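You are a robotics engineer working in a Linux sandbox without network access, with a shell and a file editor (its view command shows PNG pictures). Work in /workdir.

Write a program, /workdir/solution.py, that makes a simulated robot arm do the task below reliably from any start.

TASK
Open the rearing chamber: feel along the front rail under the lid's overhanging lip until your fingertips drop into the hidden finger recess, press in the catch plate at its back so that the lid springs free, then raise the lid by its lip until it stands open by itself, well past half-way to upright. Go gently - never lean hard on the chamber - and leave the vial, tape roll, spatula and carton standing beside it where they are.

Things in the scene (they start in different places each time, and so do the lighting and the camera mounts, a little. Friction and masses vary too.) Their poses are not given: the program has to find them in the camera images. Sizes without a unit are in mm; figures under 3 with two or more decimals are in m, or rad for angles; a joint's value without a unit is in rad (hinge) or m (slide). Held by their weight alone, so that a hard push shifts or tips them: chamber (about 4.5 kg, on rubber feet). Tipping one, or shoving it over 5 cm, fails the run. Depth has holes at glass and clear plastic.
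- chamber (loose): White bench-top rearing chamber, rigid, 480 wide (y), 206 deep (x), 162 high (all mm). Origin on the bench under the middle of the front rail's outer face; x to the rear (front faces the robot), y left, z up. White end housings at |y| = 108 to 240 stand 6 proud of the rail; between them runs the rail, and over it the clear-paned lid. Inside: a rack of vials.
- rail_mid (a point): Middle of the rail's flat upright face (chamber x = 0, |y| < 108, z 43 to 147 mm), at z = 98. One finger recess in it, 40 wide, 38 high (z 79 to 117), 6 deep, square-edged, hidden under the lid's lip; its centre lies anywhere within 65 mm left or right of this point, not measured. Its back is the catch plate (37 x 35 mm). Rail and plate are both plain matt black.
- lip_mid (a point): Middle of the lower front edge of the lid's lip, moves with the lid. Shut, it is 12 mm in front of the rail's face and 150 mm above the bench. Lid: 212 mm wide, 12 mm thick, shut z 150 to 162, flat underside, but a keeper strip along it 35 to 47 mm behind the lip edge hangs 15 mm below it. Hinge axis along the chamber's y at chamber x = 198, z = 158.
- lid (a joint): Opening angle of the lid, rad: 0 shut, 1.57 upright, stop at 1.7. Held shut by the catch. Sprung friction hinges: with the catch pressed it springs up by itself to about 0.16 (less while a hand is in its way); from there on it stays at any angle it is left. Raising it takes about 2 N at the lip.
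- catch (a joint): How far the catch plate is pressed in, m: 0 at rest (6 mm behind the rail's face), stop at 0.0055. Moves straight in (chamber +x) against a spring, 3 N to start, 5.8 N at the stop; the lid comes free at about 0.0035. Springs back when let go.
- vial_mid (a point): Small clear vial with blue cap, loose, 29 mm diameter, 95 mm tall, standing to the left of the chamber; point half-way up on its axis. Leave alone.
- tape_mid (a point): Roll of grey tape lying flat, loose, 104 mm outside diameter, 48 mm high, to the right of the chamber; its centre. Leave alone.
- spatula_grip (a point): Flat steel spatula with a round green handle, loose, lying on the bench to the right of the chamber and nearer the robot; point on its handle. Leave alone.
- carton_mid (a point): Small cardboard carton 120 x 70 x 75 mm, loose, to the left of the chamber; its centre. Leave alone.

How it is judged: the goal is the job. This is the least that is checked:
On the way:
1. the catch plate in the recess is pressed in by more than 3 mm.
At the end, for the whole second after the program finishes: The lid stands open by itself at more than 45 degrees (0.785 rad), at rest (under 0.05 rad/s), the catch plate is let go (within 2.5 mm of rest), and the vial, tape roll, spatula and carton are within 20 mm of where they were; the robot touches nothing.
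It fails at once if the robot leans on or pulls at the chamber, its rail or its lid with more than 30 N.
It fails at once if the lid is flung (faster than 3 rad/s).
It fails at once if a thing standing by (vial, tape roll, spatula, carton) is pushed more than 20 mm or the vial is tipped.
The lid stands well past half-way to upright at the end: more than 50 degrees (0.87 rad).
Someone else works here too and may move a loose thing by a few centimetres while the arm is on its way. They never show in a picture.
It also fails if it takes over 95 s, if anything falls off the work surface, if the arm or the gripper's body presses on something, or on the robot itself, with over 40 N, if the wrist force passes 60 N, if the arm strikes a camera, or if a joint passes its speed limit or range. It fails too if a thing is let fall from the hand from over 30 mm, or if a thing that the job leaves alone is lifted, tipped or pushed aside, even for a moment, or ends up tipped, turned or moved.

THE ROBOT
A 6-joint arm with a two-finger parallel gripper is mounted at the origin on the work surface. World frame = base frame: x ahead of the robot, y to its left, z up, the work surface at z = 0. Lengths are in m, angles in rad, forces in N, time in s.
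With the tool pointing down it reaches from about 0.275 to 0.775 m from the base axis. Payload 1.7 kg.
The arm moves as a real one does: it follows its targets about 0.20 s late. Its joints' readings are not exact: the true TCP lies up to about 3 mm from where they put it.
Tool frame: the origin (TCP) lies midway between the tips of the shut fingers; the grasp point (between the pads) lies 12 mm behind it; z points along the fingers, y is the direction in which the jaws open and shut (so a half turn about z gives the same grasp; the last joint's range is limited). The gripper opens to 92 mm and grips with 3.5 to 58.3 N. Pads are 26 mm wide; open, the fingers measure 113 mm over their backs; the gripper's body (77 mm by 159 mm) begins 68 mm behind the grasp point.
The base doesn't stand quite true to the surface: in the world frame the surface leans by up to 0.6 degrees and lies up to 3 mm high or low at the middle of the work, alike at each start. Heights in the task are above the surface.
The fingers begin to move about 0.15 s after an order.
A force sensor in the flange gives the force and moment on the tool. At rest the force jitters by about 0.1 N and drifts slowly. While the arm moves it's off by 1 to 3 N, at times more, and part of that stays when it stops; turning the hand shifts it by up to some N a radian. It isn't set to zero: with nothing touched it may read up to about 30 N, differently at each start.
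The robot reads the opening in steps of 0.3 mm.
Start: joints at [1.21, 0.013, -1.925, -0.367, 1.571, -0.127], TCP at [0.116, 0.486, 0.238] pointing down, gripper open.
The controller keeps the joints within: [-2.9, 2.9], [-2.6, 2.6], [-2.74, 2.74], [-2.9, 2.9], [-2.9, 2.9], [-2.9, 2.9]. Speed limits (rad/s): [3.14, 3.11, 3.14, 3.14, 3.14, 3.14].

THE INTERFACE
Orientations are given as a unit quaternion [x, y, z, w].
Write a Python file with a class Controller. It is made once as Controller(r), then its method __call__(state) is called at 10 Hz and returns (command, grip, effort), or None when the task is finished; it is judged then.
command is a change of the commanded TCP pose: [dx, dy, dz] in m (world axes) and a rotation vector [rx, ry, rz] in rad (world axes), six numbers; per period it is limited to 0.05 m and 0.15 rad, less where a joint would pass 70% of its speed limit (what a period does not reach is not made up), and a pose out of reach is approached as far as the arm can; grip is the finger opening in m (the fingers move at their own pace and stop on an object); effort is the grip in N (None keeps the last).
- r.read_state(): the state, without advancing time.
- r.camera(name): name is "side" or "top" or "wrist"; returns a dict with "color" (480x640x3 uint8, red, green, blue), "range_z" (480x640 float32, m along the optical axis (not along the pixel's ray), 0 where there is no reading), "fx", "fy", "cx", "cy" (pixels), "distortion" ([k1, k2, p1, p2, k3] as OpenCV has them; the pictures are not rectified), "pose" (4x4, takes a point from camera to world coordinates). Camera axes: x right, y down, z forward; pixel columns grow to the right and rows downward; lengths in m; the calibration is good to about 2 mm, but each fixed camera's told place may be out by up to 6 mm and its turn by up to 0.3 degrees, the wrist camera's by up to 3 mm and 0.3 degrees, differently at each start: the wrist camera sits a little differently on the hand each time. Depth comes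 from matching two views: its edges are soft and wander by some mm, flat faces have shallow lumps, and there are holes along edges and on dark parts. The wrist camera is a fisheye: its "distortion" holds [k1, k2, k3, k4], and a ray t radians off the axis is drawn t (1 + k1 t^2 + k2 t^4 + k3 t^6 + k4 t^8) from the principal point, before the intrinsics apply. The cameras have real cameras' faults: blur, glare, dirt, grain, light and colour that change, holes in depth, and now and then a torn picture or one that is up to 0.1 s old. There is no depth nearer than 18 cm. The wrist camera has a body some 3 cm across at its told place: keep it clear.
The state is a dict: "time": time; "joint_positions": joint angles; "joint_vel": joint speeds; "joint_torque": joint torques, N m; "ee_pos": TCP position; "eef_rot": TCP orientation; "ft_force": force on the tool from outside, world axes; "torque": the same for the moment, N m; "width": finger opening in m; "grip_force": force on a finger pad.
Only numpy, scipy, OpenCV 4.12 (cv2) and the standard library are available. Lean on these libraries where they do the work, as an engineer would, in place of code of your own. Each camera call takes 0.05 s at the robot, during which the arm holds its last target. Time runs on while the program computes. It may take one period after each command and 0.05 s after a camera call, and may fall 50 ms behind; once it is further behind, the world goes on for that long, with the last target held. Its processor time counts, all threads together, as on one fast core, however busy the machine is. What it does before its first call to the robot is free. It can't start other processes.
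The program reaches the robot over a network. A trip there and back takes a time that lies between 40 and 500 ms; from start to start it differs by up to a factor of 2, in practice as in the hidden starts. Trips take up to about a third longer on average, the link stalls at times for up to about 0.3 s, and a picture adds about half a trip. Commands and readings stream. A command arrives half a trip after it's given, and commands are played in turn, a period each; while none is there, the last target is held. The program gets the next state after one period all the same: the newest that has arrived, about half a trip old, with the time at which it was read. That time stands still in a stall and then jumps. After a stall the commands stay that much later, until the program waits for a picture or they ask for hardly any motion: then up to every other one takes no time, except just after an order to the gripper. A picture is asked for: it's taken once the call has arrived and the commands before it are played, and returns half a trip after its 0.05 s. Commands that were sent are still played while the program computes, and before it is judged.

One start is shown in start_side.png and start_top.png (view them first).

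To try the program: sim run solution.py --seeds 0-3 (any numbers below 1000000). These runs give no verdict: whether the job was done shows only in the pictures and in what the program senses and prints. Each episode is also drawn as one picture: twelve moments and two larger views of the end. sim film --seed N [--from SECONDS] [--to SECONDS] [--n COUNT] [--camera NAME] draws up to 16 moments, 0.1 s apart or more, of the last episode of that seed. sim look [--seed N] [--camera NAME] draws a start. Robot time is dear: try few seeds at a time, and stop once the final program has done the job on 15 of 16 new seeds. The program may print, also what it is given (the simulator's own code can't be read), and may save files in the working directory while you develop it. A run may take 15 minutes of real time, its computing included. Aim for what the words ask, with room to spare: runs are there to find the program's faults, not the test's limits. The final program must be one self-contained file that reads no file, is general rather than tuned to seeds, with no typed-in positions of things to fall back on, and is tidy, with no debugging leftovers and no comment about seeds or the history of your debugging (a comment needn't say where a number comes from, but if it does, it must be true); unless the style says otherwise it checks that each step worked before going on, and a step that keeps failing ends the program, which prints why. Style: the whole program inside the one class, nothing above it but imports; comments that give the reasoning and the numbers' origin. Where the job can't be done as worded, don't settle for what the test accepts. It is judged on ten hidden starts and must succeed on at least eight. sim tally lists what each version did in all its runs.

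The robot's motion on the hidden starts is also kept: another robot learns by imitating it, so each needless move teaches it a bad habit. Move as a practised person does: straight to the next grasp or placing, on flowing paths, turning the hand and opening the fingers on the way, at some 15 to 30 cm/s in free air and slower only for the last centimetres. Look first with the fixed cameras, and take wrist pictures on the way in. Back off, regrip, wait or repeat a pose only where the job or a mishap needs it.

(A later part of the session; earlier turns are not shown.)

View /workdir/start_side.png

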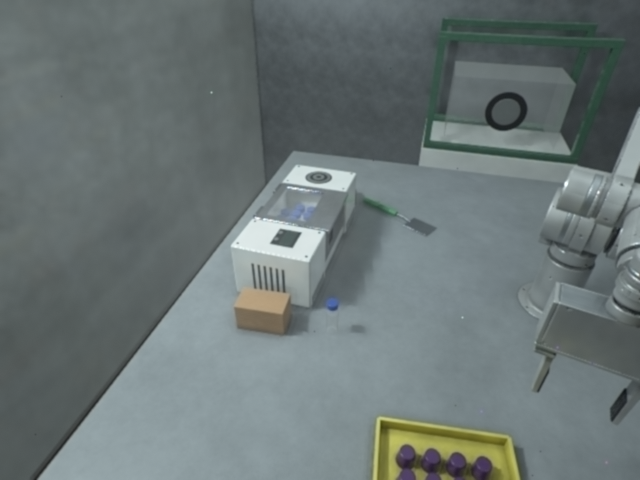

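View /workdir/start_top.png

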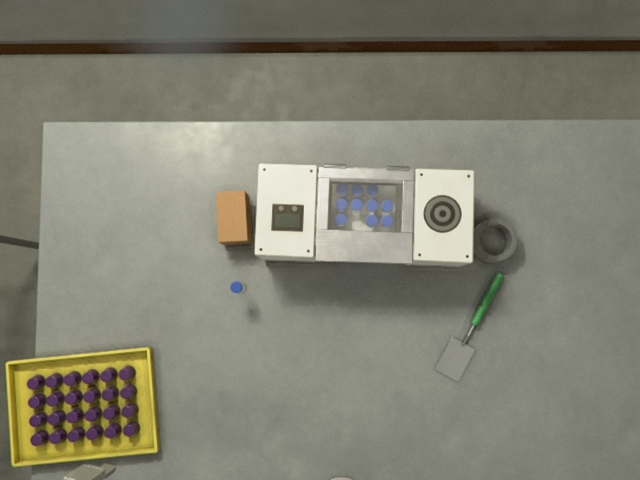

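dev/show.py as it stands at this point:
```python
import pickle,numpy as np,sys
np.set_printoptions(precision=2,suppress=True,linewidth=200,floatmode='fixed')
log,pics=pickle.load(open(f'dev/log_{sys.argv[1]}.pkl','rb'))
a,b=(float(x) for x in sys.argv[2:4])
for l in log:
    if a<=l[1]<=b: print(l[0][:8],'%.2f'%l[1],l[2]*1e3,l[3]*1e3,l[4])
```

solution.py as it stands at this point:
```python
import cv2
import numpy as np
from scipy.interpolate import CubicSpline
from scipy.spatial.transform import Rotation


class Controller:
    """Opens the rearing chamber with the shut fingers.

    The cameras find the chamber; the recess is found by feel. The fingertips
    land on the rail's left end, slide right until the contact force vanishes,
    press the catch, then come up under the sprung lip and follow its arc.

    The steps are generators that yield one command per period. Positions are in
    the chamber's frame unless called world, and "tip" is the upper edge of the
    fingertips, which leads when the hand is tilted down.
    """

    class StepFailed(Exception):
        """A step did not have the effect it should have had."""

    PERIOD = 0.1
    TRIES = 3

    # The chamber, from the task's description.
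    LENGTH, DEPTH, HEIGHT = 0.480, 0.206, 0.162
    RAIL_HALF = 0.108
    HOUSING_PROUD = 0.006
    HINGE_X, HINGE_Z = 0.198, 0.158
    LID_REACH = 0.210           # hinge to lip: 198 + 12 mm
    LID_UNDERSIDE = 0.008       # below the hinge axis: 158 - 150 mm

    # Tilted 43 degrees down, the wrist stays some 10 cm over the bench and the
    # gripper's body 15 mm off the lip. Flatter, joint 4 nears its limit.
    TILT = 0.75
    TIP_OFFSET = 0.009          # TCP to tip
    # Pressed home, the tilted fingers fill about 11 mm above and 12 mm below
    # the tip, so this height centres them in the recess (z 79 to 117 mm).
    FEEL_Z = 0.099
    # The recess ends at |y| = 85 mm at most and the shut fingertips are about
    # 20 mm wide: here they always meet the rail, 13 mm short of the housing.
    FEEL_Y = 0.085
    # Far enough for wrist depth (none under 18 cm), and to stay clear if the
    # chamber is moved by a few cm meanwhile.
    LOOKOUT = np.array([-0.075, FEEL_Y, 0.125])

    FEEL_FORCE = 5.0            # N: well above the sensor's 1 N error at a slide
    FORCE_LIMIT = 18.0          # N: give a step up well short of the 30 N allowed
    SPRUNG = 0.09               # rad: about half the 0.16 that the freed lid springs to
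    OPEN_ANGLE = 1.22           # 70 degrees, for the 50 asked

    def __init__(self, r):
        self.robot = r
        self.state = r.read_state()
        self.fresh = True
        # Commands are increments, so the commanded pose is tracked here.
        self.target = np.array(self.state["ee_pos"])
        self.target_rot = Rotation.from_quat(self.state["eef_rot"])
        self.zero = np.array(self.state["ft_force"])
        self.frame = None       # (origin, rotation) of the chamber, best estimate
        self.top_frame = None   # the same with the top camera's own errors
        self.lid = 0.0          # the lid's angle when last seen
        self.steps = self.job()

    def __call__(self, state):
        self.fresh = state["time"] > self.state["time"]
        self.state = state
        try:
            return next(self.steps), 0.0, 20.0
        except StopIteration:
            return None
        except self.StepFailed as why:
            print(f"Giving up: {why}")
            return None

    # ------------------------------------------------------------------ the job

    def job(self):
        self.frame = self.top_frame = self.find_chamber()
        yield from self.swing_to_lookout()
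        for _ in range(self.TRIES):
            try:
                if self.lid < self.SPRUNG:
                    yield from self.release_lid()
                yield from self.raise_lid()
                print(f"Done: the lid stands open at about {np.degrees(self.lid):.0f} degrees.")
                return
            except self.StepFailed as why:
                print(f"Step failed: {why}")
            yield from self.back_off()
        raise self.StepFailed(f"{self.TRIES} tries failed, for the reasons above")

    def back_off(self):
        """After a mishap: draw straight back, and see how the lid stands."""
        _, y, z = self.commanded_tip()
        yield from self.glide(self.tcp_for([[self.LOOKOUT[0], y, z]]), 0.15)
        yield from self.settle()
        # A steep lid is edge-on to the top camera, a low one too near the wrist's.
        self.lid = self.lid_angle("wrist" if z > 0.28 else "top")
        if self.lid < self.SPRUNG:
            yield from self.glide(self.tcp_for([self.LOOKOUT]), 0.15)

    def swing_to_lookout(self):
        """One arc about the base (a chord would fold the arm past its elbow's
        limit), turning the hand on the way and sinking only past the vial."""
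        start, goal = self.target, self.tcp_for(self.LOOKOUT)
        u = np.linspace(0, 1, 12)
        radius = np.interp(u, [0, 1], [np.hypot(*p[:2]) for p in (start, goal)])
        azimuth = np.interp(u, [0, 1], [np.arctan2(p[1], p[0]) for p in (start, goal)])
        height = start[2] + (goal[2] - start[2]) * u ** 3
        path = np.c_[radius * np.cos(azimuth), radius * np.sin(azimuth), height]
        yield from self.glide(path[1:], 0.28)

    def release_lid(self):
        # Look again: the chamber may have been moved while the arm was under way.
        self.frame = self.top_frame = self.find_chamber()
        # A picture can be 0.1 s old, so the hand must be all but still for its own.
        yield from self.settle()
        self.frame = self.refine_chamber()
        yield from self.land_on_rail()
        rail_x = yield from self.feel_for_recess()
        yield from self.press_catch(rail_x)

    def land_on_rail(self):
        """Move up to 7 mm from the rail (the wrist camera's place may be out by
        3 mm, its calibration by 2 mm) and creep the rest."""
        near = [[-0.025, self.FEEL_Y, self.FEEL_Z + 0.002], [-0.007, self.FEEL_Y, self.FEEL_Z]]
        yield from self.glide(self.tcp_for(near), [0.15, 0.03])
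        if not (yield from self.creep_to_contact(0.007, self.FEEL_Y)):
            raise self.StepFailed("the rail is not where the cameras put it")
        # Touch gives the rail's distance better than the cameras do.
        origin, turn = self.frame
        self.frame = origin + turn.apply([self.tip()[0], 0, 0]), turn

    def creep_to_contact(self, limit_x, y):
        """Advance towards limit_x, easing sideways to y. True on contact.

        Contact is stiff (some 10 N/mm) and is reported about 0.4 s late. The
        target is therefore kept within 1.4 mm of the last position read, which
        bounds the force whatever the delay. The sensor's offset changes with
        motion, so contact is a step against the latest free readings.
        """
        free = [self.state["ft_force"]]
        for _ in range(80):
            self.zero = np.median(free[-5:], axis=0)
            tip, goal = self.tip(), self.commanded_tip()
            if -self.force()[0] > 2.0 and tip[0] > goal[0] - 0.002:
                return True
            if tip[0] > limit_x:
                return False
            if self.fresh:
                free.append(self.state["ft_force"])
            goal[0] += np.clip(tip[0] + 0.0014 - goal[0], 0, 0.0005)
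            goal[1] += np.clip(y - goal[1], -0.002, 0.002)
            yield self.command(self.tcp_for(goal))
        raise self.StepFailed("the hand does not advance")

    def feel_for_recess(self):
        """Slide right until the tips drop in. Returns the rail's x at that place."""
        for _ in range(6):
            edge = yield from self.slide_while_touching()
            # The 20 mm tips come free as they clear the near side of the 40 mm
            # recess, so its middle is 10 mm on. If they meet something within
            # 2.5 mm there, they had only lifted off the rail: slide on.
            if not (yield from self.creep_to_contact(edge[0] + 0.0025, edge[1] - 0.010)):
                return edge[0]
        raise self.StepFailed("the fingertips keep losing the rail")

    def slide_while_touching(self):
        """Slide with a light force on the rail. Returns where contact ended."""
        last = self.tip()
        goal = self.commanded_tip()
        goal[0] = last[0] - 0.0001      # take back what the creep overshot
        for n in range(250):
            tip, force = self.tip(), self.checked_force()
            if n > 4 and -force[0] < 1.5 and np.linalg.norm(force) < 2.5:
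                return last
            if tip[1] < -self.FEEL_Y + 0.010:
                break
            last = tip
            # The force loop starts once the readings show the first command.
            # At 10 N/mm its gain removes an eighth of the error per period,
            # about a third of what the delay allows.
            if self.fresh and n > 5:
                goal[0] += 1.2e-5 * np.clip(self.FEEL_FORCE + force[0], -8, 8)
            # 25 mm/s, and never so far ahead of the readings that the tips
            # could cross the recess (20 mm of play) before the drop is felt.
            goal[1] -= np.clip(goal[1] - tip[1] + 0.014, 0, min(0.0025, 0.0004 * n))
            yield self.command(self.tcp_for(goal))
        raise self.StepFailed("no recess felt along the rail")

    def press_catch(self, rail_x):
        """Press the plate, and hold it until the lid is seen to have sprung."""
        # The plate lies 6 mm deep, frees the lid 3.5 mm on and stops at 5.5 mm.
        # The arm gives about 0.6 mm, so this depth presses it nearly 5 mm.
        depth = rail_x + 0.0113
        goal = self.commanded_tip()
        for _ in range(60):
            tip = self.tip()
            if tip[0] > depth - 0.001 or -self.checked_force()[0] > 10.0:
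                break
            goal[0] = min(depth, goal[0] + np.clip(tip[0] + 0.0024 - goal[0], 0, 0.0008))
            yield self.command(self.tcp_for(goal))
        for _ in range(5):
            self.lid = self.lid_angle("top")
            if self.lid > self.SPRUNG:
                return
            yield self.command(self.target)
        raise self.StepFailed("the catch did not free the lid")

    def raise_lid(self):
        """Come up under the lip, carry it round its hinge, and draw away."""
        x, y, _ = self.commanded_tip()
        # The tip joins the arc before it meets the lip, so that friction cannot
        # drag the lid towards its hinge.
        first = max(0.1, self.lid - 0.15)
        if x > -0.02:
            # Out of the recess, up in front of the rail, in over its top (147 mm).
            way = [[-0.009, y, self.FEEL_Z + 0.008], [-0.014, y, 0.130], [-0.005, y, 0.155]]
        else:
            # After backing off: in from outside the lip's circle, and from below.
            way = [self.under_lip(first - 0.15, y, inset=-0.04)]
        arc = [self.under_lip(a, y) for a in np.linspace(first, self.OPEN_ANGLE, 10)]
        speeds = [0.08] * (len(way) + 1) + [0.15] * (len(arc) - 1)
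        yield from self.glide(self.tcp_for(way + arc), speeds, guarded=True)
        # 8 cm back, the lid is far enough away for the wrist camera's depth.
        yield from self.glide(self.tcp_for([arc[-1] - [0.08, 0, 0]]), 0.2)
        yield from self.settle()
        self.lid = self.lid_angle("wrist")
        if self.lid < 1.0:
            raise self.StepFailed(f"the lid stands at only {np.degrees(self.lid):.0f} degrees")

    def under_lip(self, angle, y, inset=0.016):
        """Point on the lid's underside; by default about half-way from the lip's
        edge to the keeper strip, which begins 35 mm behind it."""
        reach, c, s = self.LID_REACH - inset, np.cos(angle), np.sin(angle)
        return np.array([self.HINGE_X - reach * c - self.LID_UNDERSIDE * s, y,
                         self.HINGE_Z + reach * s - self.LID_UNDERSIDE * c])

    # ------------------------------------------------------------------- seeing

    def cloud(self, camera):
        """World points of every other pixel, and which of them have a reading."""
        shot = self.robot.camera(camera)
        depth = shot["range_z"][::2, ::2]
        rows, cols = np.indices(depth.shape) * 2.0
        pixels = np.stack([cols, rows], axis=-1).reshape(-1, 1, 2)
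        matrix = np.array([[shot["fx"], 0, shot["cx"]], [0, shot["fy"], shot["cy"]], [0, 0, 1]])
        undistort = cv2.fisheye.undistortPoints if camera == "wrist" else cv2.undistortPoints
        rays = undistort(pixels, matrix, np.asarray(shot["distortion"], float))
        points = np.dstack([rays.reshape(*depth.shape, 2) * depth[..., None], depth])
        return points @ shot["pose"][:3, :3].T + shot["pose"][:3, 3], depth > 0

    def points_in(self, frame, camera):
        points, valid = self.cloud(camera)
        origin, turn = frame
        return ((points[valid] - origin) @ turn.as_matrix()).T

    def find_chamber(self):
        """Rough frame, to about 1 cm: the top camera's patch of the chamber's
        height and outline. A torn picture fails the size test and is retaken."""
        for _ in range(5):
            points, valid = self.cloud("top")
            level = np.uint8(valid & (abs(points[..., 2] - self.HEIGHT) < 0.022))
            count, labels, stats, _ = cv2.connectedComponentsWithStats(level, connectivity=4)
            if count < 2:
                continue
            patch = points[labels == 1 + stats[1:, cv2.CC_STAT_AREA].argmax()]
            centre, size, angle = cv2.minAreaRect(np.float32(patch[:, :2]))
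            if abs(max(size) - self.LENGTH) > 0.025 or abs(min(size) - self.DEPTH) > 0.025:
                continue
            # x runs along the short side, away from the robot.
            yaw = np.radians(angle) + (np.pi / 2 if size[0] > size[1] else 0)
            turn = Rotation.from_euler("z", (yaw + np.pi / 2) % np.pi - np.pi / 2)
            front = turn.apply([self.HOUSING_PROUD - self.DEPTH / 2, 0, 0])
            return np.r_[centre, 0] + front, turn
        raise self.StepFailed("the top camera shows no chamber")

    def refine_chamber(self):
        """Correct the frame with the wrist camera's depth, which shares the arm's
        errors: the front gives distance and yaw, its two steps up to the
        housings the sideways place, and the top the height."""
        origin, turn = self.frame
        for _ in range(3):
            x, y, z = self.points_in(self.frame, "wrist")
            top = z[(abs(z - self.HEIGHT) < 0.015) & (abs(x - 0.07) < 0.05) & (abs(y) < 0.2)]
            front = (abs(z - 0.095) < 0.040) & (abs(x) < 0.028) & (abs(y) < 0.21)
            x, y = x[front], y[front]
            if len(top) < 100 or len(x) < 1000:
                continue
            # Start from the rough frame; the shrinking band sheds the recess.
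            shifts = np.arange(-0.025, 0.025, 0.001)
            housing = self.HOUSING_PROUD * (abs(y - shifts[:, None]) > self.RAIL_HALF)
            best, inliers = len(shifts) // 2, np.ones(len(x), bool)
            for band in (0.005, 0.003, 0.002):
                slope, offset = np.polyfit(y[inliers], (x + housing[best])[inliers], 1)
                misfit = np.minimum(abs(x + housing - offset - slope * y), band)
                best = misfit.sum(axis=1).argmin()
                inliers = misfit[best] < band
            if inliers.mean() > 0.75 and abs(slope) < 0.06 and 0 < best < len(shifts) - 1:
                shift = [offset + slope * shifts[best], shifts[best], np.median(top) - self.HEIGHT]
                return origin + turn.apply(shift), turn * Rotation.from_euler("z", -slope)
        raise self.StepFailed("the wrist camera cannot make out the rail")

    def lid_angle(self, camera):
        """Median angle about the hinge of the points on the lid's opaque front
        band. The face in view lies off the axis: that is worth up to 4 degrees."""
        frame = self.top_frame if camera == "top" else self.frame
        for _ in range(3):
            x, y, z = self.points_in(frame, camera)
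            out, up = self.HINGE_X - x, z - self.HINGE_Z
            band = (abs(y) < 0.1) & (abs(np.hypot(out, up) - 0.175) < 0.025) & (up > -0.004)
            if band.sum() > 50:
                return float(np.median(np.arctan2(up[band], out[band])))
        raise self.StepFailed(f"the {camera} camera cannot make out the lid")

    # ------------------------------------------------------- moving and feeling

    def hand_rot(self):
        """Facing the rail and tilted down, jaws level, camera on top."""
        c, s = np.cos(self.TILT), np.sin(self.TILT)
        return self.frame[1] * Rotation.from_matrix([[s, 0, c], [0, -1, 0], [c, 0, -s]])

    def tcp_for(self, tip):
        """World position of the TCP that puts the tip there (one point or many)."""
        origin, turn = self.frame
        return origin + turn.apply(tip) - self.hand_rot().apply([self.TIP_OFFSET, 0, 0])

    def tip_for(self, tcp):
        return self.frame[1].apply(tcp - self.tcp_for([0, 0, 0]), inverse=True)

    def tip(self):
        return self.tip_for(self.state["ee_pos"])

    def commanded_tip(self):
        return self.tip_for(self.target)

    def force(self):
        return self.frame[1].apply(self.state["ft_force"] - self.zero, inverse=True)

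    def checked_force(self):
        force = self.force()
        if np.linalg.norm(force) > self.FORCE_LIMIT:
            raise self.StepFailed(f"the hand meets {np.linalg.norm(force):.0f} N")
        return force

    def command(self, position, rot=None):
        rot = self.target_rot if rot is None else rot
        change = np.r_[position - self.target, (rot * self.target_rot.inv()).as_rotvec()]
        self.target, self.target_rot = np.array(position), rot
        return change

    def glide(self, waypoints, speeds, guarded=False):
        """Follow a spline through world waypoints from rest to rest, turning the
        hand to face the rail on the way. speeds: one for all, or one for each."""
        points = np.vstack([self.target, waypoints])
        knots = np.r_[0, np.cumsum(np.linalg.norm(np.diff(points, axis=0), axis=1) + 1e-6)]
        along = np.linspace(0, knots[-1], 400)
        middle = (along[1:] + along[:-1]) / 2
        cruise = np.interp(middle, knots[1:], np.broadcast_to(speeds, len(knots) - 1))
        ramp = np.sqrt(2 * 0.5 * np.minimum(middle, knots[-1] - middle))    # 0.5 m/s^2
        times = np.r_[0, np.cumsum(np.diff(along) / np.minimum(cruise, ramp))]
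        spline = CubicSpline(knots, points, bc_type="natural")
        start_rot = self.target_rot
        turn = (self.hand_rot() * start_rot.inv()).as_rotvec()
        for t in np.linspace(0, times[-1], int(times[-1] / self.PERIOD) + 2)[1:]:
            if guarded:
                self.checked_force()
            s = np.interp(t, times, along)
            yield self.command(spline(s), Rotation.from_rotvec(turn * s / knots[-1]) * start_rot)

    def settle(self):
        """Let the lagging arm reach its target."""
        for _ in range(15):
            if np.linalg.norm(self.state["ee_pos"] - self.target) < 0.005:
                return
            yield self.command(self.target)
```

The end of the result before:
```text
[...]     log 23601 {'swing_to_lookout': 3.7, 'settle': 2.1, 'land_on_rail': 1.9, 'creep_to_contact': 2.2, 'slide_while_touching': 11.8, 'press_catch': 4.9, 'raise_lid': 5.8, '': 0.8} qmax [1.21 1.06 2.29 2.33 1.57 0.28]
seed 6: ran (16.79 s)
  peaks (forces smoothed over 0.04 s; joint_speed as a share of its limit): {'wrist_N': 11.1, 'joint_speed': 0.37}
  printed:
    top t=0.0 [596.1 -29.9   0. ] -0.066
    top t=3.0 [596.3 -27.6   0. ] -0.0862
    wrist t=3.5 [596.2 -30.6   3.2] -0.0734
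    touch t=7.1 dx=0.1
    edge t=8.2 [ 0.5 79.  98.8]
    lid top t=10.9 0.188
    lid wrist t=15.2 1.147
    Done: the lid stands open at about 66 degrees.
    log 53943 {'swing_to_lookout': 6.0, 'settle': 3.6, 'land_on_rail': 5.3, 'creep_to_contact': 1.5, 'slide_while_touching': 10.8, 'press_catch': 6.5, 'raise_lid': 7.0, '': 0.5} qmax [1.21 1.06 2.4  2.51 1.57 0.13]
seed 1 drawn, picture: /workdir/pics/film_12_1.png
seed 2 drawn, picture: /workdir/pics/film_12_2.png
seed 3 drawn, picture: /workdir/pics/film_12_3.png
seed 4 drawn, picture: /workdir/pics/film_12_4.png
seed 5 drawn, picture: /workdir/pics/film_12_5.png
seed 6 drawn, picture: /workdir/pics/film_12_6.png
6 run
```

```bash
cd /workdir; python3 dev/show.py 15358 5.7 14.4; echo; python3 dev/show.py 48891 6.8 12; echo;  python3 dev/show.py 23601 4.5 7;python3 dev/show.py 23601 11 15; echo; python3 dev/show.py 53943 6.8 9
```

```text
creep_to 5.70 [-0.28 85.00 99.00] [-1.68 85.18 99.51] [-0.03 -0.02 -0.26]
creep_to 5.80 [ 0.15 85.00 99.00] [-1.25 85.20 99.51] [ 0.07 -0.01  0.13]
creep_to 5.91 [ 0.59 85.00 99.00] [-0.81 85.19 99.51] [-0.14  0.28 -0.17]
slide_wh 6.01 [-0.10 85.00 99.00] [-0.00 85.21 99.47] [-3.75  0.17  0.75]
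slide_wh 6.11 [-0.10 84.60 99.00] [ 0.22 85.20 99.42] [-8.09  0.21  2.20]
slide_wh 6.21 [-0.10 83.80 99.00] [ 0.30 85.22 99.41] [-9.92 -0.03  2.73]
slide_wh 6.31 [-0.10 82.60 99.00] [ 0.31 85.22 99.43] [-9.87 -0.15  2.84]
slide_wh 6.40 [-0.10 81.00 99.00] [ 0.31 85.20 99.41] [-10.06  -0.13   2.67]
slide_wh 6.51 [-0.10 79.00 99.00] [ 0.30 85.22 99.42] [-9.79 -0.07  2.70]
slide_wh 6.61 [-0.16 76.60 99.00] [ 0.31 85.27 99.42] [-10.11  -1.29   2.32]
slide_wh 6.71 [-0.24 74.10 99.00] [ 0.35 85.13 99.44] [-11.83   1.63   2.18]
slide_wh 6.81 [-0.32 71.60 99.00] [ 0.40 84.91 99.48] [-11.61   6.71   0.94]
slide_wh 6.91 [-0.39 70.50 99.00] [ 0.36 84.50 99.47] [-11.00  10.96   1.03]
slide_wh 7.00 [-0.44 68.75 99.00] [ 0.30 82.75 99.41] [-9.19  9.75  0.16]
slide_wh 7.10 [-0.49 66.25 99.00] [ 0.26 80.19 99.34] [-8.92  9.23  0.33]
slide_wh 7.20 [-0.53 64.14 99.00] [ 0.23 78.14 99.26] [-8.48  8.65 -0.05]
slide_wh 7.31 [-0.57 62.04 99.00] [ 0.19 76.04 99.18] [-7.86  8.00  0.53]
slide_wh 7.41 [-0.60 59.79 99.00] [ 0.16 73.79 99.08] [-7.40  7.00  0.48]
slide_wh 7.50 [-0.62 57.62 99.00] [ 0.15 71.62 99.02] [-6.82  7.18  0.78]
slide_wh 7.61 [-0.63 55.16 99.00] [ 0.12 69.16 98.91] [-6.35  6.92 -0.11]
slide_wh 7.71 [-0.64 52.83 99.00] [ 0.08 66.83 98.77] [-5.59  6.40  0.37]
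slide_wh 7.80 [-0.65 50.70 99.00] [ 0.06 64.70 98.67] [-6.00  6.11  1.18]
slide_wh 7.90 [-0.66 48.24 99.00] [ 0.02 62.24 98.49] [-5.26  5.58  0.36]
slide_wh 8.01 [-0.65 45.74 99.00] [-0.02 59.47 98.34] [-4.43  5.05  0.68]
slide_wh 8.11 [-0.63 43.24 99.00] [-0.09 56.91 98.15] [-3.24  3.92  0.38]
slide_wh 8.20 [-0.59 40.74 99.00] [-0.16 54.34 97.95] [-1.76  3.48 -0.30]
creep_to 8.31 [-0.09 42.74 99.00] [-0.34 49.95 97.68] [0.00 0.00 0.00]
creep_to 8.41 [ 0.41 44.34 99.00] [-0.40 45.93 97.90] [ 1.12 -1.04 -0.29]
creep_to 8.51 [ 0.91 44.34 99.00] [-0.29 43.31 98.60] [-0.46 -0.19 -0.71]
creep_to 8.60 [ 1.17 44.34 99.00] [-0.23 42.93 98.75] [-1.44  0.92 -1.30]
slide_wh 8.70 [-0.29 44.34 99.00] [-0.19 42.93 98.74] [-2.20  0.75 -0.55]
slide_wh 8.81 [-0.29 43.94 99.00] [-0.17 42.83 98.67] [-2.52  2.21  0.46]
slide_wh 8.90 [-0.29 43.14 99.00] [-0.08 42.93 98.71] [-3.98  0.84  0.45]
slide_wh 9.01 [-0.29 41.94 99.00] [-0.08 43.00 98.73] [-4.32 -0.65 -0.01]
slide_wh 9.11 [-0.29 40.34 99.00] [-0.07 43.00 98.74] [-4.18 -1.05 -0.40]
slide_wh 9.21 [-0.29 38.34 99.00] [-0.07 43.01 98.76] [-4.52 -0.85 -0.72]
slide_wh 9.31 [-0.28 35.94 99.00] [-0.05 43.13 98.80] [-4.53 -2.38 -1.36]
slide_wh 9.41 [-0.28 33.44 99.00] [-0.04 43.08 98.85] [-4.82 -1.26 -2.31]
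slide_wh 9.51 [-0.28 30.94 99.00] [-0.00 42.79 98.97] [-5.27  2.86 -3.64]
slide_wh 9.61 [-0.29 28.44 99.00] [-0.00 42.00 99.02] [-5.53  5.51 -1.42]
slide_wh 9.69 [-0.29 26.40 99.00] [-0.00 40.40 99.24] [-4.87  5.35 -0.71]
slide_wh 9.81 [-0.28 23.90 99.00] [-0.05 37.48 99.42] [-4.56  3.99  0.24]
slide_wh 9.91 [-0.26 21.40 99.00] [-0.16 34.57 99.43] [-2.99  2.53 -0.36]
slide_wh 10.01 [-0.23 18.90 99.00] [-0.19 31.73 99.44] [-2.43  2.42 -0.26]
slide_wh 10.11 [-0.21 16.40 99.00] [-0.17 28.57 99.42] [-3.09  2.94  0.45]
slide_wh 10.21 [-0.18 13.90 99.00] [-0.17 25.88 99.43] [-2.92  2.83  0.39]
slide_wh 10.31 [-0.16 11.40 99.00] [-0.17 23.46 99.38] [-3.08  2.94 -0.13]
slide_wh 10.39 [-0.14  8.90 99.00] [-0.15 21.47 99.38] [-3.74  3.56 -0.14]
slide_wh 10.50 [-0.13  6.40 99.00] [-0.15 18.88 99.32] [-3.72  4.03 -0.04]
slide_wh 10.60 [-0.11  3.90 99.00] [-0.14 16.53 99.25] [-3.72  4.09 -0.29]
slide_wh 10.71 [-0.11  1.40 99.00] [-0.14 13.94 99.21] [-4.75  4.48  0.22]
slide_wh 10.81 [-0.11 -1.10 99.00] [-0.14 11.53 99.15] [-5.37  5.23 -0.21]
slide_wh 10.91 [-0.11 -3.60 99.00] [-0.14  9.14 99.10] [-4.90  5.36  0.18]
slide_wh 11.01 [-0.12 -6.10 99.00] [-0.13  6.70 99.08] [-5.80  5.31 -0.24]
slide_wh 11.11 [-0.13 -8.60 99.00] [-0.13  4.27 99.05] [-5.74  5.70  0.09]
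slide_wh 11.21 [ -0.13 -11.10  99.00] [-0.13  1.64 99.05] [-5.23  4.71  0.22]
slide_wh 11.31 [ -0.13 -13.60  99.00] [-0.09 -1.04 99.07] [-4.48  4.80 -0.19]
slide_wh 11.41 [ -0.11 -16.10  99.00] [-0.03 -3.78 99.14] [-3.64  3.75 -1.08]
slide_wh 11.51 [ -0.10 -18.60  99.00] [-0.02 -6.16 99.17] [-4.03  3.65 -0.58]
slide_wh 11.61 [ -0.10 -21.10  99.00] [-0.02 -8.50 99.16] [-4.94  4.61 -0.30]
slide_wh 11.69 [ -0.09 -23.60  99.00] [  0.01 -10.69  99.18] [-3.90  3.36 -0.83]
creep_to 11.81 [  0.41 -21.60  99.00] [  0.13 -14.23  99.33] [0.00 0.00 0.00]
creep_to 11.91 [  0.91 -20.69  99.00] [  0.39 -18.09  99.84] [ 2.05 -1.84  0.98]
creep_to 12.00 [  1.41 -20.69  99.00] [  0.40 -20.95  99.95] [ 2.48 -3.22 -0.05]
creep_to 12.11 [  1.87 -20.69  99.00] [  0.47 -21.73  99.84] [ 0.93 -1.54  0.29]
creep_to 12.20 [  2.13 -20.69  99.00] [  0.73 -21.80  99.93] [ 0.14 -0.17  0.24]
creep_to 12.30 [  2.51 -20.69  99.00] [  1.11 -21.99 100.02] [ 0.11 -0.02  0.49]
creep_to 12.41 [  2.97 -20.69  99.00] [  1.57 -22.34 100.14] [-0.45 -0.31  0.49]
creep_to 12.51 [  3.33 -20.69  99.00] [  1.93 -22.36 100.18] [-0.26  0.30  0.75]
creep_to 12.61 [  3.81 -20.69  99.00] [  2.41 -21.74 100.22] [-0.03  0.22  0.03]
press_ca 12.71 [  4.61 -20.69  99.00] [  2.93 -21.22 100.30] [-0.10 -0.42  0.44]
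press_ca 12.80 [  5.41 -20.69  99.00] [  3.37 -20.93 100.37] [-0.02 -0.25 -0.10]
press_ca 12.90 [  6.21 -20.69  99.00] [  3.86 -20.74 100.43] [ 0.43 -0.18 -0.23]
press_ca 13.01 [  6.99 -20.69  99.00] [  4.59 -20.67 100.56] [-0.31 -0.79 -0.10]
press_ca 13.11 [  7.78 -20.69  99.00] [  5.38 -20.65 100.71] [-0.37  0.04 -0.11]
press_ca 13.21 [  8.35 -20.69  99.00] [  5.95 -20.63 100.58] [-4.22 -0.35  2.26]
press_ca 13.30 [  9.07 -20.69  99.00] [  6.67 -20.66 100.51] [-4.20  0.12  3.11]
press_ca 13.41 [  9.87 -20.69  99.00] [  7.58 -20.65 100.42] [-4.80 -0.61  3.50]
press_ca 13.51 [ 10.67 -20.69  99.00] [  8.28 -20.64 100.34] [-4.88 -0.21  4.81]
press_ca 13.61 [ 11.31 -20.69  99.00] [  8.92 -20.63 100.15] [-4.74 -0.74  4.54]
press_ca 13.71 [ 11.31 -20.69  99.00] [  9.61 -20.63  99.94] [-5.27 -0.56  4.64]
press_ca 13.80 [ 11.31 -20.69  99.00] [ 10.30 -20.64  99.93] [-5.34 -0.67  4.75]
raise_li 13.91 [  7.80 -20.69  99.69] [ 11.01 -20.62  99.93] [-5.70 -0.60  4.72]
raise_li 14.16 [  0.32 -20.69 101.57] [ 11.42 -20.63  99.92] [-7.27 -0.16  5.46]
raise_li 14.28 [ -6.50 -20.69 104.81] [ 11.41 -20.62  99.91] [-7.23 -0.13  5.28]
raise_li 14.38 [-11.23 -20.69 110.18] [  9.58 -19.97  98.72] [-4.52 -2.97  4.03]

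creep_to 6.88 [ 0.54 85.00 99.00] [-0.86 85.25 98.79] [-0.99 -0.05 -0.04]
slide_wh 6.97 [-0.10 85.00 99.00] [ 0.00 85.25 98.76] [-3.34 -0.01  0.76]
slide_wh 7.08 [-0.10 84.60 99.00] [ 0.20 85.26 98.76] [-7.47 -0.36  1.20]
slide_wh 7.17 [-0.10 83.80 99.00] [ 0.31 85.25 98.77] [-9.85 -0.43  1.49]
slide_wh 7.28 [-0.10 82.60 99.00] [ 0.30 85.27 98.75] [-9.74 -0.17  1.46]
slide_wh 7.32 [-0.10 81.00 99.00] [ 0.31 85.27 98.77] [-9.67 -0.22  1.39]
slide_wh 7.47 [-0.10 79.00 99.00] [ 0.30 85.27 98.76] [-9.58 -0.31  1.38]
slide_wh 7.57 [-0.16 76.60 99.00] [ 0.31 85.30 98.76] [-9.59 -1.27  1.15]
slide_wh 7.67 [-0.22 74.10 99.00] [ 0.34 85.25 98.78] [-10.50  -0.23   1.15]
slide_wh 7.77 [-0.28 71.60 99.00] [ 0.34 85.08 98.78] [-10.30   3.76   0.96]
slide_wh 7.87 [-0.34 70.77 99.00] [ 0.32 84.77 98.79] [-9.85  8.31  1.06]
slide_wh 7.97 [-0.39 69.41 99.00] [ 0.26 83.41 98.72] [-8.58  9.92 -0.27]
slide_wh 8.07 [-0.42 66.91 99.00] [ 0.23 80.89 98.72] [-7.50  8.74 -0.56]
slide_wh 8.17 [-0.44 64.83 99.00] [ 0.20 78.83 98.82] [-7.39  8.24 -1.42]
slide_wh 8.28 [-0.48 63.11 99.00] [ 0.19 77.11 98.95] [-7.60  8.59 -0.95]
slide_wh 8.38 [-0.50 61.36 99.00] [ 0.18 75.36 99.04] [-7.10  8.18 -0.81]
slide_wh 8.47 [-0.53 59.25 99.00] [ 0.19 73.25 99.18] [-7.04  8.04 -0.63]
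slide_wh 8.57 [-0.55 57.33 99.00] [ 0.19 71.33 99.21] [-6.77  8.28 -0.76]
slide_wh 8.65 [-0.57 55.94 99.00] [ 0.17 69.94 99.23] [-6.94  8.83 -0.31]
slide_wh 8.78 [-0.60 53.60 99.00] [ 0.17 67.60 99.25] [-7.43  9.02 -0.59]
slide_wh 8.88 [-0.63 51.64 99.00] [ 0.16 65.64 99.25] [-7.56  8.17 -0.59]
slide_wh 8.97 [-0.65 49.83 99.00] [ 0.16 63.83 99.28] [-6.63  8.26 -0.34]
slide_wh 9.07 [-0.67 48.19 99.00] [ 0.15 62.19 99.26] [-6.89  9.04 -0.56]
slide_wh 9.18 [-0.70 45.96 99.00] [ 0.15 59.96 99.29] [-7.10  8.35 -0.10]
slide_wh 9.27 [-0.73 44.15 99.00] [ 0.14 58.15 99.27] [-7.59  8.48 -0.45]
slide_wh 9.37 [-0.76 42.31 99.00] [ 0.13 56.31 99.28] [-7.63  8.73 -0.48]
slide_wh 9.47 [-0.79 40.27 99.00] [ 0.12 54.27 99.28] [-7.37  8.04 -0.27]
slide_wh 9.57 [-0.81 38.45 99.00] [ 0.12 52.45 99.27] [-6.88  7.90  0.21]
slide_wh 9.68 [-0.83 36.37 99.00] [ 0.10 50.37 99.28] [-6.99  7.81 -0.30]
slide_wh 9.78 [-0.86 34.37 99.00] [ 0.09 48.37 99.28] [-6.85  7.90 -0.07]
slide_wh 9.88 [-0.87 32.31 99.00] [ 0.05 46.31 99.26] [-6.50  7.03 -0.48]
slide_wh 9.97 [-0.88 30.14 99.00] [ 0.02 44.14 99.25] [-5.73  6.69 -0.73]
slide_wh 10.07 [-0.88 27.88 99.00] [-0.03 41.88 99.25] [-4.43  6.38 -0.65]
slide_wh 10.18 [-0.87 25.53 99.00] [-0.08 39.53 99.25] [-4.18  4.62 -0.29]
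slide_wh 10.26 [-0.84 23.50 99.00] [-0.15 37.50 99.23] [-2.91  2.79 -0.04]
slide_wh 10.38 [-0.80 21.00 99.00] [-0.26 33.95 99.28] [-1.56  2.12 -0.63]
creep_to 10.47 [-0.30 23.00 99.00] [-0.41 30.26 99.43] [0.00 0.00 0.00]
creep_to 10.57 [ 0.20 23.95 99.00] [-0.56 26.85 99.55] [0.70 0.17 0.17]
creep_to 10.66 [ 0.70 23.95 99.00] [-0.68 24.38 99.49] [ 0.55 -0.33 -0.02]
creep_to 10.77 [ 0.70 23.95 99.00] [-0.78 22.80 99.30] [ 0.51 -0.49  0.10]
creep_to 10.88 [ 0.96 23.95 99.00] [-0.44 22.71 99.35] [ 0.07 -0.34  0.18]
slide_wh 10.97 [-0.22 23.95 99.00] [-0.12 22.62 99.35] [-4.70  1.28  0.54]
slide_wh 11.07 [-0.22 23.55 99.00] [-0.01 22.59 99.33] [-7.20  2.09  1.04]
slide_wh 11.17 [-0.22 22.75 99.00] [ 0.07 22.59 99.31] [-8.73  2.61  1.75]
slide_wh 11.27 [-0.22 21.55 99.00] [ 0.06 22.58 99.32] [-8.96  2.48  1.73]
slide_wh 11.38 [-0.22 19.95 99.00] [ 0.07 22.58 99.32] [-8.93  2.69  1.65]
slide_wh 11.47 [-0.22 17.95 99.00] [ 0.07 22.57 99.33] [-8.85  2.74  1.66]
slide_wh 11.57 [-0.26 15.55 99.00] [ 0.07 22.60 99.32] [-9.14  2.21  1.66]
slide_wh 11.68 [-0.31 13.05 99.00] [ 0.08 22.62 99.35] [-9.16  1.60  0.91]
slide_wh 11.77 [-0.37 10.55 99.00] [ 0.09 22.43 99.37] [-9.36  5.12  0.64]
slide_wh 11.88 [-0.42  8.09 99.00] [ 0.11 22.09 99.33] [-9.62 10.50  1.31]
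slide_wh 11.97 [-0.47  6.82 99.00] [ 0.09 20.82 99.24] [-8.89 10.75  0.48]

creep_to 4.51 [-7.00 85.00 99.00] [-10.49  85.05 100.04] [ 0.39  0.52 -0.82]
creep_to 4.61 [-6.96 85.00 99.00] [-8.36 85.11 99.78] [ 0.84 -0.12 -0.93]
creep_to 4.71 [-6.46 85.00 99.00] [-7.64 85.20 99.62] [ 0.48  0.06 -0.37]
creep_to 4.81 [-5.96 85.00 99.00] [-7.34 85.26 99.53] [-0.19  0.03 -0.40]
creep_to 4.90 [-5.75 85.00 99.00] [-7.15 85.29 99.52] [-0.08  0.08 -0.01]
creep_to 5.00 [-5.44 85.00 99.00] [-6.84 85.28 99.49] [-0.24  0.03  0.04]
creep_to 5.11 [-4.94 85.00 99.00] [-6.34 85.24 99.48] [0.09 0.32 0.16]
creep_to 5.21 [-4.54 85.00 99.00] [-5.94 85.23 99.51] [-0.06 -0.04  0.38]
creep_to 5.30 [-4.26 85.00 99.00] [-5.66 85.24 99.50] [ 0.37 -0.01 -0.22]
creep_to 5.41 [-3.86 85.00 99.00] [-5.26 85.23 99.47] [ 0.37  0.22 -0.00]
creep_to 5.50 [-3.45 85.00 99.00] [-4.85 85.22 99.49] [ 0.10 -0.04 -0.11]
creep_to 5.61 [-3.07 85.00 99.00] [-4.47 85.23 99.51] [-0.18 -0.28 -0.65]
creep_to 5.70 [-2.74 85.00 99.00] [-4.14 85.22 99.48] [ 0.14 -0.41 -0.27]
slide_wh 5.80 [-0.10 85.00 99.00] [-0.00 85.26 99.46] [-2.79 -0.71  0.82]
slide_wh 5.91 [-0.10 84.60 99.00] [ 0.20 85.28 99.40] [-7.05 -1.37  2.23]
slide_wh 6.00 [-0.10 83.80 99.00] [ 0.31 85.33 99.39] [-9.20 -2.04  2.71]
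slide_wh 6.11 [-0.10 82.60 99.00] [ 0.31 85.31 99.37] [-9.22 -2.21  2.67]
slide_wh 6.21 [-0.10 81.00 99.00] [ 0.31 85.32 99.40] [-9.10 -1.88  2.46]
slide_wh 6.31 [-0.10 79.00 99.00] [ 0.39 85.27 99.35] [-11.19  -0.70   3.53]
slide_wh 6.41 [-0.16 76.60 99.00] [ 0.36 85.16 99.34] [-9.99  1.70  3.75]
slide_wh 6.51 [-0.19 74.10 99.00] [ 0.25 84.90 99.33] [-7.25  5.19  2.82]
slide_wh 6.60 [-0.20 71.60 99.00] [ 0.17 83.93 99.12] [-6.03  5.93  1.25]
slide_wh 6.71 [-0.20 69.10 99.00] [ 0.12 81.45 98.75] [-5.01  4.85  1.02]
slide_wh 6.81 [-0.20 66.60 99.00] [ 0.11 78.89 98.51] [-4.95  4.69  0.64]
slide_wh 6.91 [-0.19 64.10 99.00] [ 0.10 76.29 98.34] [-4.51  4.63 -0.08]
slide_wh 11.01 [  0.16 -35.25  99.00] [  0.26 -24.20  96.44] [-4.68  4.39  0.12]
slide_wh 11.11 [  0.17 -37.75  99.00] [  0.27 -26.70  96.46] [-4.49  4.78  0.15]
slide_wh 11.21 [  0.18 -40.25  99.00] [  0.26 -29.24  96.41] [-4.05  3.96 -0.17]
slide_wh 11.31 [  0.19 -42.75  99.00] [  0.32 -31.86  96.45] [-4.12  4.43 -0.18]
slide_wh 11.41 [  0.21 -45.25  99.00] [  0.37 -34.50  96.46] [-3.63  3.90  0.37]
slide_wh 11.50 [  0.23 -47.75  99.00] [  0.33 -37.11  96.58] [-3.42  3.23 -0.42]
slide_wh 11.60 [  0.26 -50.25  99.00] [  0.18 -40.54  96.84] [-1.96  2.23  0.10]
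creep_to 11.70 [  0.76 -50.54  99.00] [  0.25 -43.54  97.65] [0.00 0.00 0.00]
creep_to 11.77 [  1.26 -50.54  99.00] [  0.32 -45.34  98.30] [-0.33 -0.62 -0.57]
creep_to 11.91 [  1.76 -50.54  99.00] [  0.58 -48.85  99.26] [ 1.21 -1.85 -0.26]
creep_to 12.00 [  2.16 -50.54  99.00] [  0.76 -49.95  99.37] [ 1.30 -1.02 -0.08]
creep_to 12.11 [  2.25 -50.54  99.00] [  0.85 -50.30  99.38] [ 1.50 -0.44  0.13]
creep_to 12.20 [  2.26 -50.54  99.00] [  0.86 -50.32  99.36] [ 0.28 -0.09 -0.01]
creep_to 12.30 [  2.45 -50.54  99.00] [  1.05 -50.30  99.55] [-0.64  0.29 -0.04]
creep_to 12.41 [  2.95 -50.54  99.00] [  1.70 -50.28  99.62] [-0.16 -0.24  0.18]
creep_to 12.51 [  3.45 -50.54  99.00] [  2.05 -50.30  99.67] [-0.54 -0.13 -0.13]
creep_to 12.61 [  3.70 -50.54  99.00] [  2.30 -50.31  99.63] [-0.19  0.15 -0.15]
creep_to 12.70 [  4.07 -50.54  99.00] [  2.67 -50.29  99.66] [ 0.03 -0.04 -0.00]
press_ca 12.81 [  4.87 -50.54  99.00] [  3.21 -50.32  99.73] [-0.15  0.01  0.39]
press_ca 12.89 [  5.67 -50.54  99.00] [  3.55 -50.31  99.81] [ 0.01 -0.02  0.15]
press_ca 13.01 [  6.40 -50.54  99.00] [  4.00 -50.31  99.83] [-0.25 -0.29  0.06]
press_ca 13.10 [  6.97 -50.54  99.00] [  4.57 -50.32  99.90] [-0.35  0.33 -0.14]
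press_ca 13.21 [  7.77 -50.54  99.00] [  5.39 -50.30 100.05] [-0.02 -0.05 -0.53]
press_ca 13.31 [  8.54 -50.54  99.00] [  6.14 -50.29 100.18] [-1.45 -0.37 -0.40]
press_ca 13.41 [  9.01 -50.54  99.00] [  6.61 -50.28 100.16] [-3.93 -0.53  0.60]
press_ca 13.51 [  9.74 -50.54  99.00] [  7.34 -50.27 100.17] [-4.22 -1.07  0.18]
press_ca 13.61 [ 10.54 -50.54  99.00] [  8.14 -50.23 100.22] [-4.41 -0.87 -0.59]
press_ca 13.70 [ 11.16 -50.54  99.00] [  8.76 -50.28 100.27] [-4.59 -0.31 -1.59]
press_ca 13.81 [ 11.48 -50.54  99.00] [  9.45 -50.27 100.22] [-4.43 -0.53 -0.73]
press_ca 13.91 [ 11.48 -50.54  99.00] [ 10.22 -50.28 100.16] [-4.90 -0.39  0.44]
raise_li 14.00 [  7.96 -50.54  99.68] [ 10.87 -50.28 100.16] [-5.28 -0.36  1.08]
raise_li 14.26 [  0.46 -50.54 101.53] [ 11.60 -50.31 100.14] [-5.77 -0.45  0.60]
raise_li 14.36 [ -6.40 -50.54 104.74] [ 11.60 -50.28 100.13] [-5.36 -0.37  1.31]
raise_li 14.46 [-11.16 -50.54 110.07] [  9.50 -50.36  99.90] [-3.48  0.26  3.60]
raise_li 14.56 [-13.63 -50.54 117.40] [  3.43 -50.60  99.37] [ 0.69 -0.31  0.69]
raise_li 14.66 [-14.25 -50.54 125.72] [ -3.16 -50.89 101.73] [0.24 0.03 0.27]
raise_li 14.76 [-13.47 -50.54 133.95] [ -8.15 -51.25 107.12] [0.44 0.16 0.31]
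raise_li 14.86 [-11.58 -50.54 141.61] [-11.26 -51.51 114.86] [ 0.68 -0.73 -0.43]
raise_li 14.94 [ -8.63 -50.54 148.75] [-12.51 -51.63 122.12] [-0.29 -0.34 -0.70]

creep_to 6.89 [ 0.80 85.00 99.00] [-0.60 85.24 99.52] [-0.08 -0.20  0.05]
creep_to 6.99 [ 1.16 85.00 99.00] [-0.24 85.24 99.51] [-0.23  0.02  0.11]
slide_wh 7.09 [-0.10 85.00 99.00] [ 0.00 85.25 99.44] [-2.24  0.07  0.40]
slide_wh 7.18 [-0.10 84.60 99.00] [ 0.22 85.26 99.40] [-4.26 -0.34  0.97]
slide_wh 7.29 [-0.10 83.80 99.00] [ 0.43 85.28 99.38] [-7.33 -0.61  2.00]
slide_wh 7.38 [-0.10 82.60 99.00] [ 0.43 85.28 99.38] [-7.13 -0.67  1.92]
slide_wh 7.48 [-0.10 81.00 99.00] [ 0.44 85.29 99.41] [-7.34 -0.89  1.92]
slide_wh 7.58 [-0.10 79.00 99.00] [ 0.50 85.20 99.39] [-8.39  0.42  2.25]
slide_wh 7.68 [-0.15 76.60 99.00] [ 0.59 85.06 99.36] [-9.55  3.13  2.74]
slide_wh 7.79 [-0.20 74.10 99.00] [ 0.55 84.81 99.31] [-8.43  6.08  2.91]
slide_wh 7.88 [-0.23 71.60 99.00] [ 0.50 84.08 99.21] [-7.59  7.37  2.23]
slide_wh 7.97 [-0.25 69.10 99.00] [ 0.45 82.29 98.99] [-7.10  6.63  0.98]
slide_wh 8.09 [-0.25 66.60 99.00] [ 0.47 79.04 98.84] [-4.84  4.50  0.10]
creep_to 8.19 [ 0.25 68.60 99.00] [ 0.70 75.59 98.94] [0.00 0.00 0.00]
creep_to 8.28 [ 0.75 69.04 99.00] [ 0.92 72.05 99.42] [-0.17  0.26 -0.49]
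creep_to 8.38 [ 1.25 69.04 99.00] [ 0.51 69.19 99.32] [-0.36 -0.25 -0.18]
creep_to 8.49 [ 1.71 69.04 99.00] [ 0.31 68.17 99.14] [ 0.32  0.36 -0.14]
creep_to 8.58 [ 1.71 69.04 99.00] [ 0.31 68.18 99.15] [ 0.16  0.42 -0.02]
creep_to 8.67 [ 1.71 69.04 99.00] [ 0.31 68.20 99.15] [ 0.12  0.07 -0.21]
creep_to 8.79 [ 2.15 69.04 99.00] [ 0.75 68.20 99.51] [0.13 0.17 0.10]
creep_to 8.89 [ 2.65 69.04 99.00] [ 1.39 68.22 99.58] [-0.49 -0.17  0.10]
creep_to 8.98 [ 3.07 69.04 99.00] [ 1.67 68.23 99.60] [-0.26 -0.05  0.15]
```

```bash
cd /workdir; python3 - <<'E'
s=open('solution.py').read()
def rep(a,b):
    global s
    assert s.count(a)==1,a
    s=s.replace(a,b)
def between(a,b,new):
    global s
    i=s.index(a);j=s.index(b,i); s=s[:i]+new+s[j:]
rep('creep_to_contact(0.007, self.FEEL_Y)','creep_to_contact(0.007, self.FEEL_Y, tare=True)')
between('    def creep_to_contact','            goal[0] += np.clip(tip[0] + 0.0014','''    def creep_to_contact(self, limit_x, y, tare=False):
        """Advance towards limit_x, easing sideways to y. True on contact.

        Contact is stiff (some 10 N/mm) and is reported about 0.4 s late. The
        target is therefore kept within 1.4 mm of the last position read, which
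        bounds the force whatever the delay. Fast moves shift the sensor's zero;
        tare takes it anew from the last readings before contact.
        """
        free = [self.state["ft_force"]]
        for _ in range(80):
            if tare:
                self.zero = np.median(free[-5:], axis=0)
            tip, goal = self.tip(), self.commanded_tip()
            braking = goal[0] - tip[0] > 0.002      # the sensor is then off by up to 3 N
            if -self.force()[0] > (5.0 if braking else 2.2):
                return True
            if tip[0] > limit_x:
                return False
            if self.fresh:
                free.append(self.state["ft_force"])
''')
between("            # The force loop starts","            # 25 mm/s",'''            # The force loop starts once the readings show the first command.
            # At 10 N/mm its gain removes a seventh of the error per period,
            # under half of what the delay allows. A sticking joint ignores small
            # corrections and then makes them all at once, so the target may not
            # draw back more than 0.25 mm from the position read.
            if self.fresh and n > 5:
                goal[0] += 1.4e-5 * np.clip(self.FEEL_FORCE + force[0], -8, 8)
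                goal[0] = max(goal[0], tip[0] - 0.00025)
''')
rep('goal[0] = last[0] - 0.0001      # take','goal[0] = last[0]       # take')
rep('return np.r_[centre, 0] + front','return np.r_[centre, np.median(patch[:, 2]) - self.HEIGHT] + front')
rep('TIP_OFFSET = 0.009          # TCP to tip','TIP_OFFSET = 0.011          # TCP to tip, measured by touching the rail')
rep('FEEL_FORCE = 5.0','FEEL_FORCE = 5.5')
open('solution.py','w').write(s)
E
cat solution.py dev/wrap.py > dev/t.py; sim run dev/t.py --seeds 1,3,7,8,9,10 2>&1 | grep -v drawn
```

```text
seed 1: ran (26.8 s)
  peaks (forces smoothed over 0.04 s; joint_speed as a share of its limit): {'wrist_N': 18.34, 'joint_speed': 0.46}
  printed:
    top t=0.0 [5.898e+02 8.850e+01 1.000e-01] 0.2727
    top t=2.6 [ 5.882e+02  9.030e+01 -1.000e-01] 0.2768
    wrist t=2.8 [595.4  80.9   1.4] 0.2712
    touch t=6.3 dx=0.9
    Step failed: the hand meets 18 N
    lid top t=8.4 0.024
    top t=9.1 [5.88e+02 9.03e+01 1.00e-01] 0.2636
    wrist t=9.3 [595.2  81.9   1.4] 0.271
    touch t=12.7 dx=1.0
    edge t=15.7 [-0.1 48.1 97. ]
    edge t=18.9 [  0.2 -15.   99.2]
    lid top t=21.1 0.152
    lid wrist t=25.3 1.136
    Done: the lid stands open at about 65 degrees.
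    log 15358 {'swing_to_lookout': 5.1, 'settle': 5.0, 'land_on_rail': 6.9, 'creep_to_contact': 3.4, 'slide_while_touching': 17.8, 'back_off': 18.1, 'press_catch': 6.2, 'raise_lid': 7.4, '': 1.0} qmax [1.21 1.09 2.45 2.61 1.86 0.28]
seed 3: ran (25.9 s)
  peaks (forces smoothed over 0.04 s; joint_speed as a share of its limit): {'wrist_N': 19.03, 'joint_speed': 0.41}
  printed:
    top t=0.0 [576.5 -54.2   5.3] 0.0544
    top t=3.0 [574.9 -54.3   5.4] 0.0522
    wrist t=3.3 [574.4 -49.3   2.2] 0.0509
    touch t=7.3 dx=0.7
    Step failed: the hand meets 19 N
    lid top t=9.5 0.026
    top t=10.2 [576.9 -53.9   5.3] 0.0608
    wrist t=10.5 [574.4 -49.1   2.3] 0.0508
    touch t=14.6 dx=0.7
    Step failed: the hand meets 19 N
    lid top t=16.8 0.026
    top t=17.5 [576.9 -55.4   5.3] 0.0563
    wrist t=17.8 [574.4 -49.6   2.3] 0.0511
    touch t=21.7 dx=0.7
    Step failed: the hand meets 18 N
    lid top t=23.8 0.026
    Giving up: 3 tries failed, for the reasons above
    log 48891 {'swing_to_lookout': 3.5, 'settle': 2.3, 'land_on_rail': 2.7, 'creep_to_contact': 1.6, 'slide_while_touching': 16.6, 'back_off': 19.2, '': 0.7} qmax [1.21 1.11 2.51 2.71 1.73 0.17]
seed 7: ran (19.74 s)
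  peaks (forces smoothed over 0.04 s; joint_speed as a share of its limit): {'wrist_N': 13.68, 'joint_speed': 0.36}
  printed:
    top t=0.0 [602.4  70.4  -1.1] -0.1634
    top t=2.7 [603.6  70.2  -0.9] -0.1511
    wrist t=3.0 [601.7  71.5   2.9] -0.1632
    touch t=6.6 dx=0.5
    edge t=11.4 [  0.3 -13.9  97.7]
    lid top t=14.1 0.155
    lid wrist t=18.2 1.141
    Done: the lid stands open at about 65 degrees.
    log 28969 {'swing_to_lookout': 4.4, 'settle': 2.7, 'land_on_rail': 3.8, 'creep_to_contact': 2.1, 'slide_while_touching': 13.9, 'press_catch': 7.3, 'raise_lid': 7.7, '': 0.5} qmax [1.21 1.06 2.28 2.33 1.57 0.35]
seed 8: ran (20.28 s)
  peaks (forces smoothed over 0.04 s; joint_speed as a share of its limit): {'wrist_N': 14.02, 'joint_speed': 0.36}
  printed:
    top t=0.0 [587.5 -42.9   4.2] -0.2021
    top t=3.0 [587.5 -44.8   4.1] -0.1998
    wrist t=3.5 [587.9 -39.7   2. ] -0.195
    touch t=7.5 dx=0.9
    edge t=12.1 [ 0.9  0.2 98.6]
    lid top t=14.6 0.151
    lid wrist t=18.8 1.139
    Done: the lid stands open at about 65 degrees.
    log 2176 {'swing_to_lookout': 7.4, 'settle': 6.2, 'land_on_rail': 7.4, 'creep_to_contact': 1.9, 'slide_while_touching': 14.8, 'press_catch': 5.1, 'raise_lid': 6.5, '': 0.4} qmax [1.21 1.06 2.39 2.46 1.57 0.19]
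seed 9: ran (17.5 s)
  peaks (forces smoothed over 0.04 s; joint_speed as a share of its limit): {'wrist_N': 17.83, 'joint_speed': 0.35}
  printed:
    top t=0.0 [622.2 -35.6  -1.2] 0.1621
    top t=3.1 [621.4 -36.6  -1.3] 0.1611
    wrist t=3.4 [613.9 -41.8   3.3] 0.1661
    touch t=7.0 dx=0.6
    edge t=9.7 [ 0.3 42.6 98.7]
    lid top t=11.8 0.147
    lid wrist t=16.0 1.142
    Done: the lid stands open at about 65 degrees.
    log 53838 {'swing_to_lookout': 3.5, 'settle': 3.5, 'land_on_rail': 3.3, 'creep_to_contact': 1.5, 'slide_while_touching': 16.3, 'press_catch': 6.6, 'raise_lid': 8.1, '': 0.5} qmax [1.21 1.05 2.41 2.5  1.86 0.29]
seed 10: ran (19.79 s)
  peaks (forces smoothed over 0.04 s; joint_speed as a share of its limit): {'wrist_N': 15.14, 'joint_speed': 0.33}
  printed:
    top t=0.0 [618.  -51.8  -3.7] -0.1973
    top t=3.1 [617.7 -51.2  -3.7] -0.2088
    wrist t=3.5 [ 6.19e+02 -5.25e+01 -1.00e-01] -0.2083
    touch t=7.5 dx=-0.1
    edge t=11.4 [ 0.  16.6 96.6]
    lid top t=13.9 0.159
    lid wrist t=18.3 1.139
    Done: the lid stands open at about 65 degrees.
    log 34866 {'swing_to_lookout': 3.7, 'settle': 2.2, 'land_on_rail': 3.3, 'creep_to_contact': 1.4, 'slide_while_touching': 15.4, 'press_catch': 6.5, 'raise_lid': 7.3, '': 0.5} qmax [1.21 1.08 2.31 2.39 1.57 0.17]
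6 run
```

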